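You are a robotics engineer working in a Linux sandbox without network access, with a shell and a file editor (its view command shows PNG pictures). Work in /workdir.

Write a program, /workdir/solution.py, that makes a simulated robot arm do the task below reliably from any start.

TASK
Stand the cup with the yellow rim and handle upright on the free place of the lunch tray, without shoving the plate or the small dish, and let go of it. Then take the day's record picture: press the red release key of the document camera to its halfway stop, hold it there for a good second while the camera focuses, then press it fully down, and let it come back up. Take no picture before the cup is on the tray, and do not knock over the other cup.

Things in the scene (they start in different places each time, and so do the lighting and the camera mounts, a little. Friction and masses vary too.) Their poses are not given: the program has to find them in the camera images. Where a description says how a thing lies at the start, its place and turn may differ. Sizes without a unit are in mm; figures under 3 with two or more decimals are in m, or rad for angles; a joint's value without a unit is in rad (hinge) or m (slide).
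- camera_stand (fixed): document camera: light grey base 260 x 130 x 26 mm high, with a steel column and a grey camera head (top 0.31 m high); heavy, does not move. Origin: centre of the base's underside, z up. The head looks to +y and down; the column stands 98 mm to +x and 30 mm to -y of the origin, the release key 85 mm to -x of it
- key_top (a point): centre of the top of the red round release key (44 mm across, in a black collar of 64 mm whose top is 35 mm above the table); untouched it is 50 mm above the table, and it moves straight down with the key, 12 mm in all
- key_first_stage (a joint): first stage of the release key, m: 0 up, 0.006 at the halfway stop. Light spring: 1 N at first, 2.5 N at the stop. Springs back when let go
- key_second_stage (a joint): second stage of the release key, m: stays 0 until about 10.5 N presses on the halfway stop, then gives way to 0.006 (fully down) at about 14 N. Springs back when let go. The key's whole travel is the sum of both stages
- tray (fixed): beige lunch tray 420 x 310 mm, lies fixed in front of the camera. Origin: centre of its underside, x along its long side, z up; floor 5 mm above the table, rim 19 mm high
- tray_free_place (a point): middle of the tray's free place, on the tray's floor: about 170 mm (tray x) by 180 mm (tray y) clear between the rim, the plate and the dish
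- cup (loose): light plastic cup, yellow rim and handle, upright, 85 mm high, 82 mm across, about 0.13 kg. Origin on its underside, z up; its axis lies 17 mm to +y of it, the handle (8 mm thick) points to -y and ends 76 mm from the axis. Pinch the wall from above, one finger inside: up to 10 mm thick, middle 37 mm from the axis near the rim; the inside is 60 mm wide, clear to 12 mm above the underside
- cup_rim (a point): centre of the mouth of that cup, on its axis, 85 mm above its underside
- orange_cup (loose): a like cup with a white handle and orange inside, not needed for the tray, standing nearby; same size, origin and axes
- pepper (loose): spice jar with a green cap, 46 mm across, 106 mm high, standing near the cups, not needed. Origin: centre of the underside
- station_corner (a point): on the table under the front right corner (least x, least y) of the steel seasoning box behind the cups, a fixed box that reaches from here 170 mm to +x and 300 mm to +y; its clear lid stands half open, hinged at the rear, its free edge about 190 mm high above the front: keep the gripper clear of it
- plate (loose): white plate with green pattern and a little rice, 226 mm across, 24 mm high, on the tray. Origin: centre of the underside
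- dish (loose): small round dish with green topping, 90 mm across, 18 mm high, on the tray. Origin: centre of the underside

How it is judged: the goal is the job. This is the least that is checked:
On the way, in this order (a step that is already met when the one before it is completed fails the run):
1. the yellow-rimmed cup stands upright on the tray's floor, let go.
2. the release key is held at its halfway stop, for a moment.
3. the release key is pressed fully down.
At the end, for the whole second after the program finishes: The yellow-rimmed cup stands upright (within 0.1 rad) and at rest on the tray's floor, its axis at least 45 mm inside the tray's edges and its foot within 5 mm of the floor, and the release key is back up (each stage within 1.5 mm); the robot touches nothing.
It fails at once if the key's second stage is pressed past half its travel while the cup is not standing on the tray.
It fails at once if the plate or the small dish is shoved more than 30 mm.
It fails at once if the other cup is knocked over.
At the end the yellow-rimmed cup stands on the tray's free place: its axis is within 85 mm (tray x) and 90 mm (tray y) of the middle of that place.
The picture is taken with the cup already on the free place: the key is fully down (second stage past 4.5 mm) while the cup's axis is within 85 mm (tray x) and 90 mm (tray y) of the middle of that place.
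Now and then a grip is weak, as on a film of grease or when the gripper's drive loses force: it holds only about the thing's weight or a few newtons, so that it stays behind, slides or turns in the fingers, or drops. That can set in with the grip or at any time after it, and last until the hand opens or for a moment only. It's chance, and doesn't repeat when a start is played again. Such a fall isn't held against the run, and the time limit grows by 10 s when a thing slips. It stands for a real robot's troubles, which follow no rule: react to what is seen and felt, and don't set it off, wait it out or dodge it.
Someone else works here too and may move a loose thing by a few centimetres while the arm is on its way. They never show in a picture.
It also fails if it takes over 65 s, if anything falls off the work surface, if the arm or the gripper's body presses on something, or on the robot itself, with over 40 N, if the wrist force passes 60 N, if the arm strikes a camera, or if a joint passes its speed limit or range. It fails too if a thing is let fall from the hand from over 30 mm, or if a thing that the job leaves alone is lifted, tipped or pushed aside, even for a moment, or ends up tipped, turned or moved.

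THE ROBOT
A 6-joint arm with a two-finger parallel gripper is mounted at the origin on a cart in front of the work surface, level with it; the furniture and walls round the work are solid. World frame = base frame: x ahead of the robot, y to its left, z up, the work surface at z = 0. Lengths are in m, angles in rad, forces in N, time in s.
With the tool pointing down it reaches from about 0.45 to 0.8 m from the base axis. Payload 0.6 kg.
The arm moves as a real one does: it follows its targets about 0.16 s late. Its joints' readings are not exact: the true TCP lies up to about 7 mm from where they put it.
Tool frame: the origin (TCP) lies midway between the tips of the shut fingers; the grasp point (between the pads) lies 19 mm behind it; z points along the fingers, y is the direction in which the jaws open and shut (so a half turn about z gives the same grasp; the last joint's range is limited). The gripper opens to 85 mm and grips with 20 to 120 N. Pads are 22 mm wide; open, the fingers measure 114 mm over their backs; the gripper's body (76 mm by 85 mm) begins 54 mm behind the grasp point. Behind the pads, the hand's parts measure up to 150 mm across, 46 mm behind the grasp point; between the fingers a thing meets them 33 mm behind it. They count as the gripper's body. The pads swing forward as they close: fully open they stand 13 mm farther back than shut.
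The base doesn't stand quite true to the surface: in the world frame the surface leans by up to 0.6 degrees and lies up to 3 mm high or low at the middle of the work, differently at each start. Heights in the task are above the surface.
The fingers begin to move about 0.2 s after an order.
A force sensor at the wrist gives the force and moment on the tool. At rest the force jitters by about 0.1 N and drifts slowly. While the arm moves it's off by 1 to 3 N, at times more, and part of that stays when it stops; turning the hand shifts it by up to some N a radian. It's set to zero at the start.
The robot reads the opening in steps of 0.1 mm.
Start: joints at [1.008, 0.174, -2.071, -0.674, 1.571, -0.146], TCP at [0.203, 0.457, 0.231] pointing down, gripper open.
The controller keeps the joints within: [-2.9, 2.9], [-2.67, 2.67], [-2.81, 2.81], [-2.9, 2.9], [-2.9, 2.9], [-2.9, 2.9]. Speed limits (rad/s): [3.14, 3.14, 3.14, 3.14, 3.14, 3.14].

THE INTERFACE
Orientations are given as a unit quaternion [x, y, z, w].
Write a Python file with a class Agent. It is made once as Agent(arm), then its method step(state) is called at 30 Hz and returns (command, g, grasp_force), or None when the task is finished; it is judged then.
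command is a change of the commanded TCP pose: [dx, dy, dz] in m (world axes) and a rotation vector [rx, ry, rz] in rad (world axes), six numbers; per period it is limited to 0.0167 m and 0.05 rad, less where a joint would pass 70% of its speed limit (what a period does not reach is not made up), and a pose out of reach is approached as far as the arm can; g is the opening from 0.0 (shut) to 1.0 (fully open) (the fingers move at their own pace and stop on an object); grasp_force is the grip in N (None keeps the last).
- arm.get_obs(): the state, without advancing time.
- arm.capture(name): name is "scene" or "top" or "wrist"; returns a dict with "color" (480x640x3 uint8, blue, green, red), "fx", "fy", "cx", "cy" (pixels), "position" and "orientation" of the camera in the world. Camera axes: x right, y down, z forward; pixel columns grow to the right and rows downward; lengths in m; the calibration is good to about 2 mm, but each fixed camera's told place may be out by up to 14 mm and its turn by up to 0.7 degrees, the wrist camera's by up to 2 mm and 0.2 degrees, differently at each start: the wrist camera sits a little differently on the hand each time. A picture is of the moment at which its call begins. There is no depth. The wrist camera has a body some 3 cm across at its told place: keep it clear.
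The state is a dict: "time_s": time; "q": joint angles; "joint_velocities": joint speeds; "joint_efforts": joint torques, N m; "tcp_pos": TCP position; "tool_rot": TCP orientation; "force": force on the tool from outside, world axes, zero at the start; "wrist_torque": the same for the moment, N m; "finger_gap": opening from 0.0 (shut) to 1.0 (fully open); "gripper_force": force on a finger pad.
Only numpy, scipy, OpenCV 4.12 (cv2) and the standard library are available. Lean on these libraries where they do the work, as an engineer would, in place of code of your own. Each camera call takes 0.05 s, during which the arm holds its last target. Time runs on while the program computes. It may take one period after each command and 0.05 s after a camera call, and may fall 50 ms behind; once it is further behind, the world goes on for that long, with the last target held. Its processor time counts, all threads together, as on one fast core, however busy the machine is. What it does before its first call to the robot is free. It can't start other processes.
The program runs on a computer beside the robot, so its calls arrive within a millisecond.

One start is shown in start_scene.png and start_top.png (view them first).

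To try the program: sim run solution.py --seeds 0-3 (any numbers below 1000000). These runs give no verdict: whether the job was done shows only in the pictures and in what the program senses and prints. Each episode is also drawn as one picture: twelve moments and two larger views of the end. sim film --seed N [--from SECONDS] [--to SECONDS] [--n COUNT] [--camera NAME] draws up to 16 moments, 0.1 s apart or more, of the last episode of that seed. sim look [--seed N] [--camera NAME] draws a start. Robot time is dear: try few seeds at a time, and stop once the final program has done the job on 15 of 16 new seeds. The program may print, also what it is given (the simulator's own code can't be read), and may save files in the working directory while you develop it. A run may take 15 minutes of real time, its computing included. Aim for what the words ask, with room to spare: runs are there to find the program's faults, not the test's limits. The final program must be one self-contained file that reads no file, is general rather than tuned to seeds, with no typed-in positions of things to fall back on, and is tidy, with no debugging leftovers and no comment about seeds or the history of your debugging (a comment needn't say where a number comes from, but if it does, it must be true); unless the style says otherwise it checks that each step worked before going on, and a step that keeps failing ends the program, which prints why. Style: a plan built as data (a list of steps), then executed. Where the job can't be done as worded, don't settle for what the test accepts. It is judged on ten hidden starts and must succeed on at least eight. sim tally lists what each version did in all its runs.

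View /workdir/start_scene.png

View /workdir/start_top.png

```bash
cd /workdir; ls -la; sim --help; sim run --help; sim look --help; sim film --help; nproc; python3 -V
```

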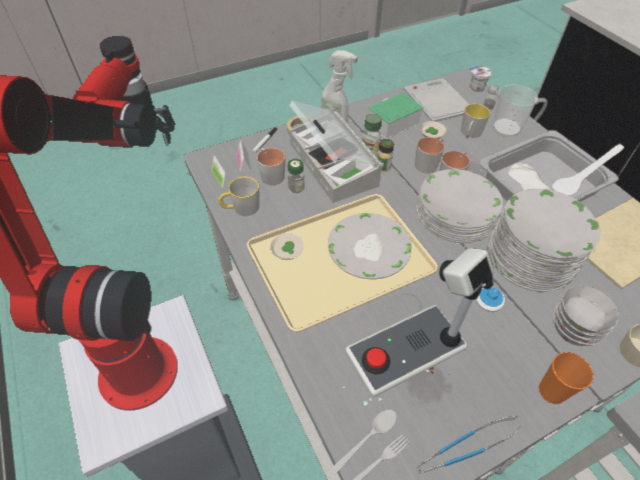

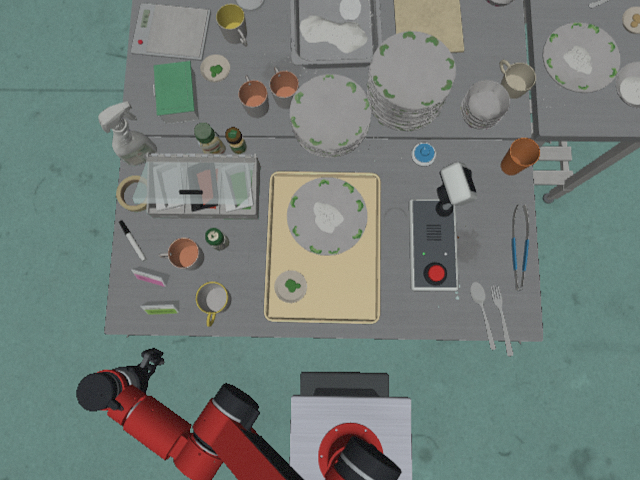

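```text
total 920
drwxr-xr-x  3 agent agent   4096 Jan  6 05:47 .
drwxr-xr-x 23 root  root    4096 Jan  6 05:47 ..
drwxr-xr-x  2 agent agent   4096 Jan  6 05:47 pics
-rw-r--r--  1 agent agent 448107 Jan  1  1970 start_scene.png
-rw-r--r--  1 agent agent 478761 Jan  1  1970 start_top.png
usage: sim [-h] {run,look,film,tally} ...

positional arguments:
  {run,look,film,tally}

options:
  -h, --help            show this help message and exit
usage: sim run [-h] [--seeds SEEDS] [--film] program

positional arguments:
  program

options:
  -h, --help     show this help message and exit
  --seeds SEEDS
  --film
usage: sim look [-h] [--seed SEED] [--camera CAMERA]

options:
  -h, --help       show this help message and exit
  --seed SEED
  --camera CAMERA
usage: sim film [-h] [--seed SEED] [--from START] [--to STOP] [--n N]
                [--camera CAMERA]

options:
  -h, --help       show this help message and exit
  --seed SEED
  --from START
  --to STOP
  --n N
  --camera CAMERA
4
Python 3.13.15
```

```bash
cd /workdir; for s in 0 1 2 3 4 5; do sim look --seed $s --camera top; done; sim look --seed 0 --camera wrist; sim look --seed 0; ls pics; sim tally
```

```text
picture: /workdir/pics/look_1.png
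picture: /workdir/pics/look_2.png
picture: /workdir/pics/look_3.png
picture: /workdir/pics/look_4.png
picture: /workdir/pics/look_5.png
picture: /workdir/pics/look_6.png
picture: /workdir/pics/look_7.png
picture: /workdir/pics/look_8.png
look_1.png
look_2.png
look_3.png
look_4.png
look_5.png
look_6.png
look_7.png
look_8.png
no runs yet
```

```bash
cd /workdir; python3 -c "
import cv2,numpy as np
a=[cv2.imread(f'pics/look_{i}.png') for i in range(1,9)]
print([x.shape for x in a])
cv2.imwrite('m.png',np.vstack([np.hstack(a[0:3]),np.hstack(a[3:6])]))
cv2.imwrite('m2.png',np.hstack(a[6:8]))
"
```

View /workdir/m.png

View /workdir/m2.png

```text
[(480, 640, 3), (480, 640, 3), (480, 640, 3), (480, 640, 3), (480, 640, 3), (480, 640, 3), (480, 640, 3), (480, 640, 3)]
```

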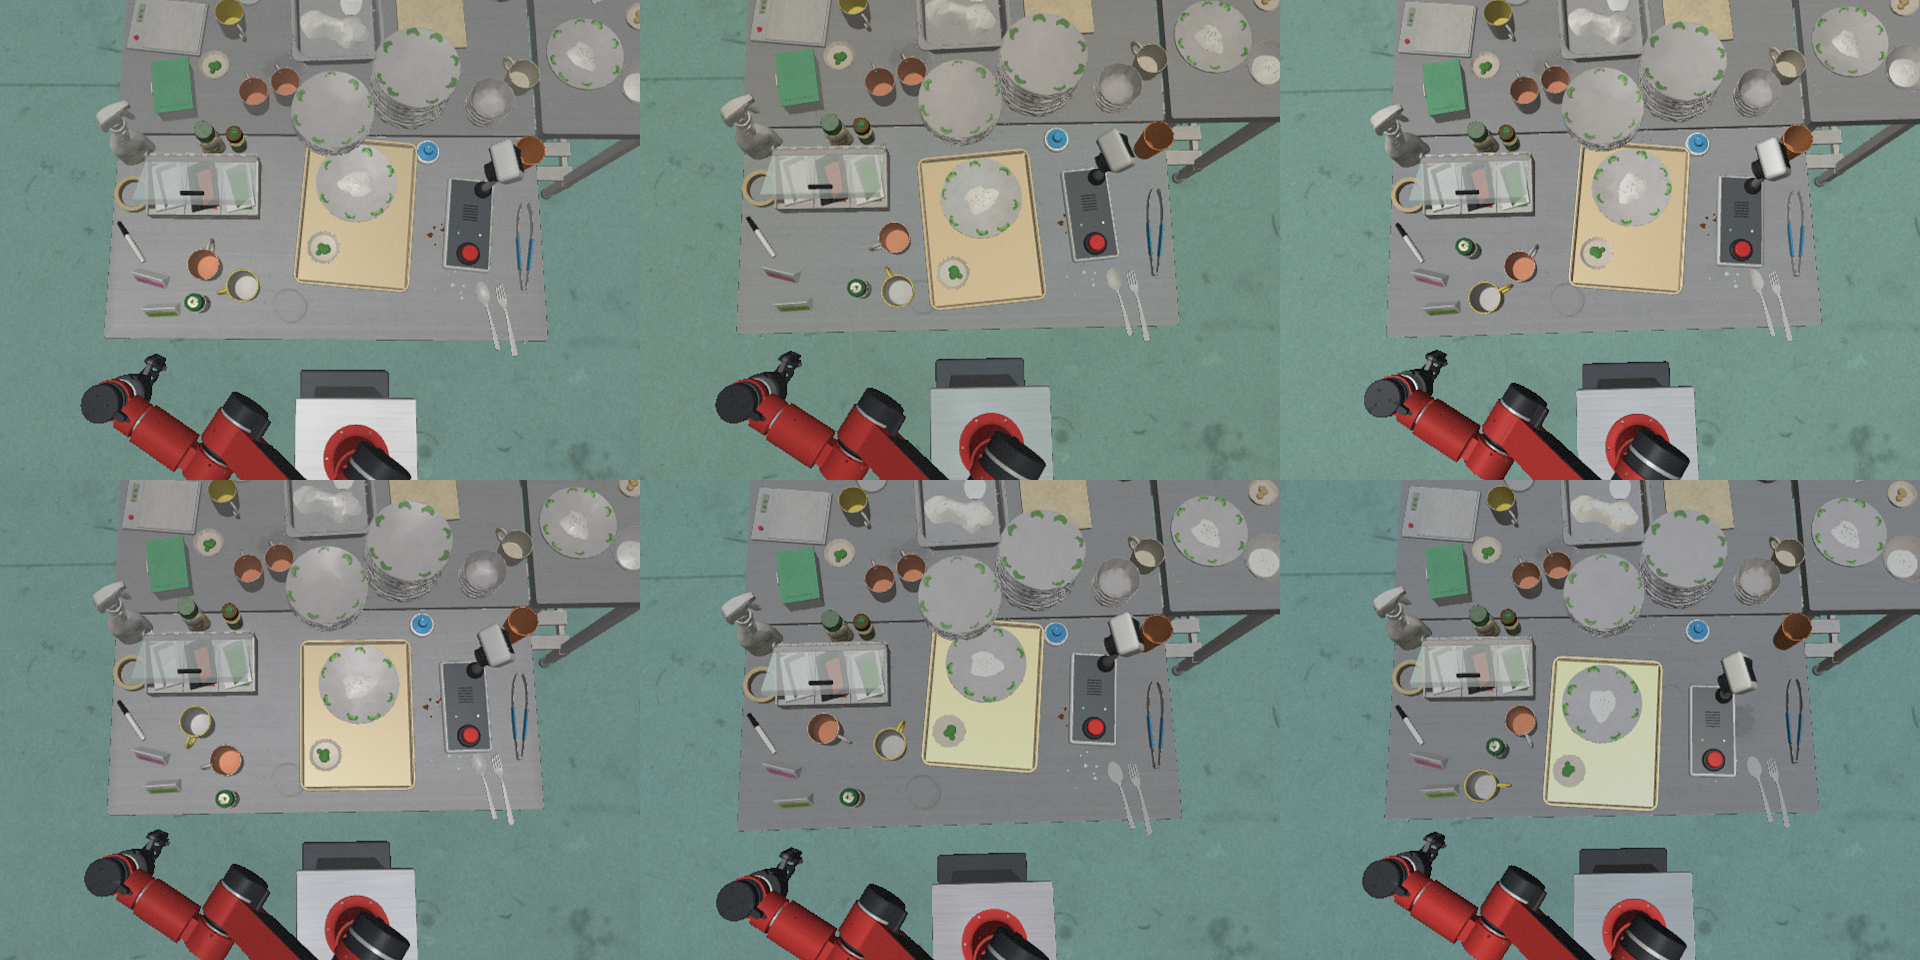

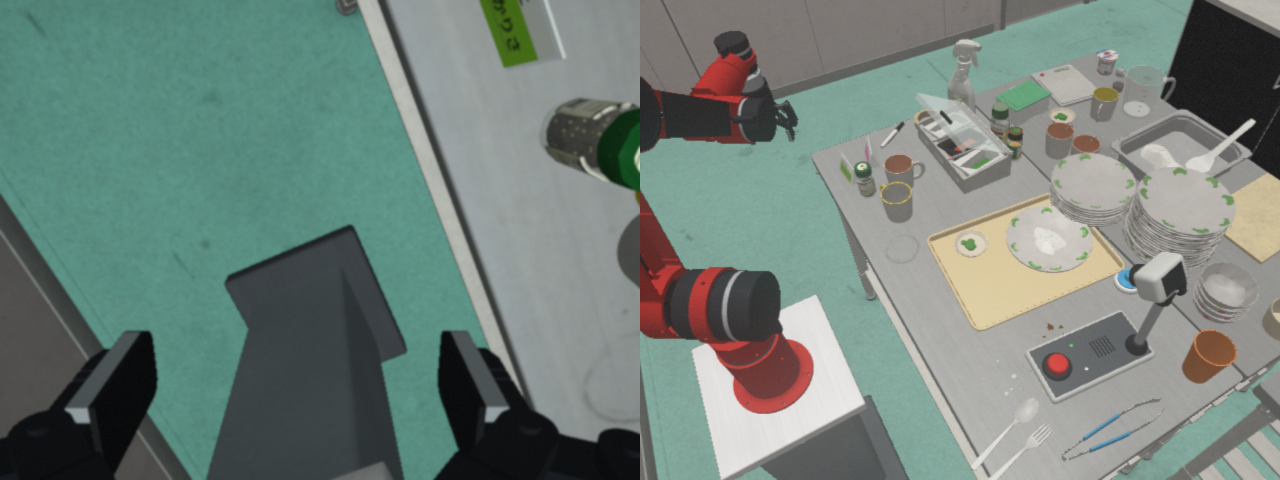

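```bash
mkdir -p /workdir/dev; cd /workdir; cat > dev/probe0.py <<'E'
import numpy as np, pickle
from scipy.spatial.transform import Rotation as R
class Agent:
    def __init__(s,arm): s.arm=arm
    def step(s,st):
        np.set_printoptions(precision=4,suppress=True)
        print(st)
        Rt=R.from_quat(st['tool_rot']).as_matrix(); print(Rt)
        for n in ('top','scene','wrist'):
            c=s.arm.capture(n); print(n,{k:v for k,v in c.items() if k!='color'})
            Rc=R.from_quat(c['orientation']).as_matrix(); print(Rc)
        print(Rt.T@(np.array(c['position'])-st['tcp_pos']), Rt.T@Rc)
        return None
E
sim run dev/probe0.py --seeds 0
```

```text
seed 0: ran (1.45 s)
  peaks (forces smoothed over 0.04 s; joint_speed as a share of its limit): {'wrist_N': 0.03, 'joint_speed': 0.0}
  printed:
    {'time_s': 0.0, 'q': array([ 1.0077,  0.1737, -2.0709, -0.6686,  1.5708, -0.1462]), 'joint_velocities': array([ 0.002 , -0.0014, -0.0027, -0.0015, -0.0024,  0.    ]), 'joint_efforts': array([ -0.0536, -24.3382,  17.4966,  -4.6297,  -0.0129,   0.0133]), 'tcp_pos': array([0.2022, 0.456 , 0.2302]), 'tool_rot': array([ 0.8384,  0.5451, -0.0024,  0.0011]), 'force': array([0., 0., 0.]), 'wrist_torque': array([-0.0001, -0.0008,  0.0005]), 'gripper_force': 0.0, 'finger_gap': 1.0000936768149882}
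    [[ 0.4057  0.914  -0.0028]
     [ 0.914  -0.4057 -0.0044]
     [-0.0051 -0.0008 -1.    ]]
    top {'fx': 501.83540174891345, 'fy': 501.83540174891345, 'cx': 323.7118621413936, 'cy': 247.11368180099802, 'position': array([0.3368, 0.0816, 1.3817]), 'orientation': array([-0.7036,  0.706 , -0.0559,  0.0585])}
    [[-0.0031 -0.9869  0.1613]
     [-1.      0.0037  0.0034]
     [-0.004  -0.1613 -0.9869]]
    scene {'fx': 480.4334733033528, 'fy': 480.4334733033528, 'cx': 325.2098142516397, 'cy': 242.39619511330955, 'position': array([ 0.1586, -0.6132,  1.0017]), 'orientation': array([ 0.9069, -0.2496,  0.0743, -0.3314])}
    [[ 0.8644 -0.4034  0.3002]
     [-0.5019 -0.6558  0.5639]
     [-0.0306 -0.6381 -0.7693]]
    wrist {'fx': 491.6774301667661, 'fy': 491.6774301667661, 'cx': 325.9096334359511, 'cy': 232.0714696435744, 'position': array([0.2445, 0.5268, 0.3729]), 'orientation': array([ 0.9654, -0.204 , -0.0341,  0.1591])}
    [[ 0.9144 -0.383  -0.1308]
     [-0.4047 -0.8662 -0.2932]
     [-0.001   0.321  -0.9471]]
    [ 0.0812  0.0098 -0.1431] [[ 0.0011 -0.9487 -0.3162]
     [ 1.      0.0011  0.0002]
     [ 0.0002 -0.3162  0.9487]]
1 run
```

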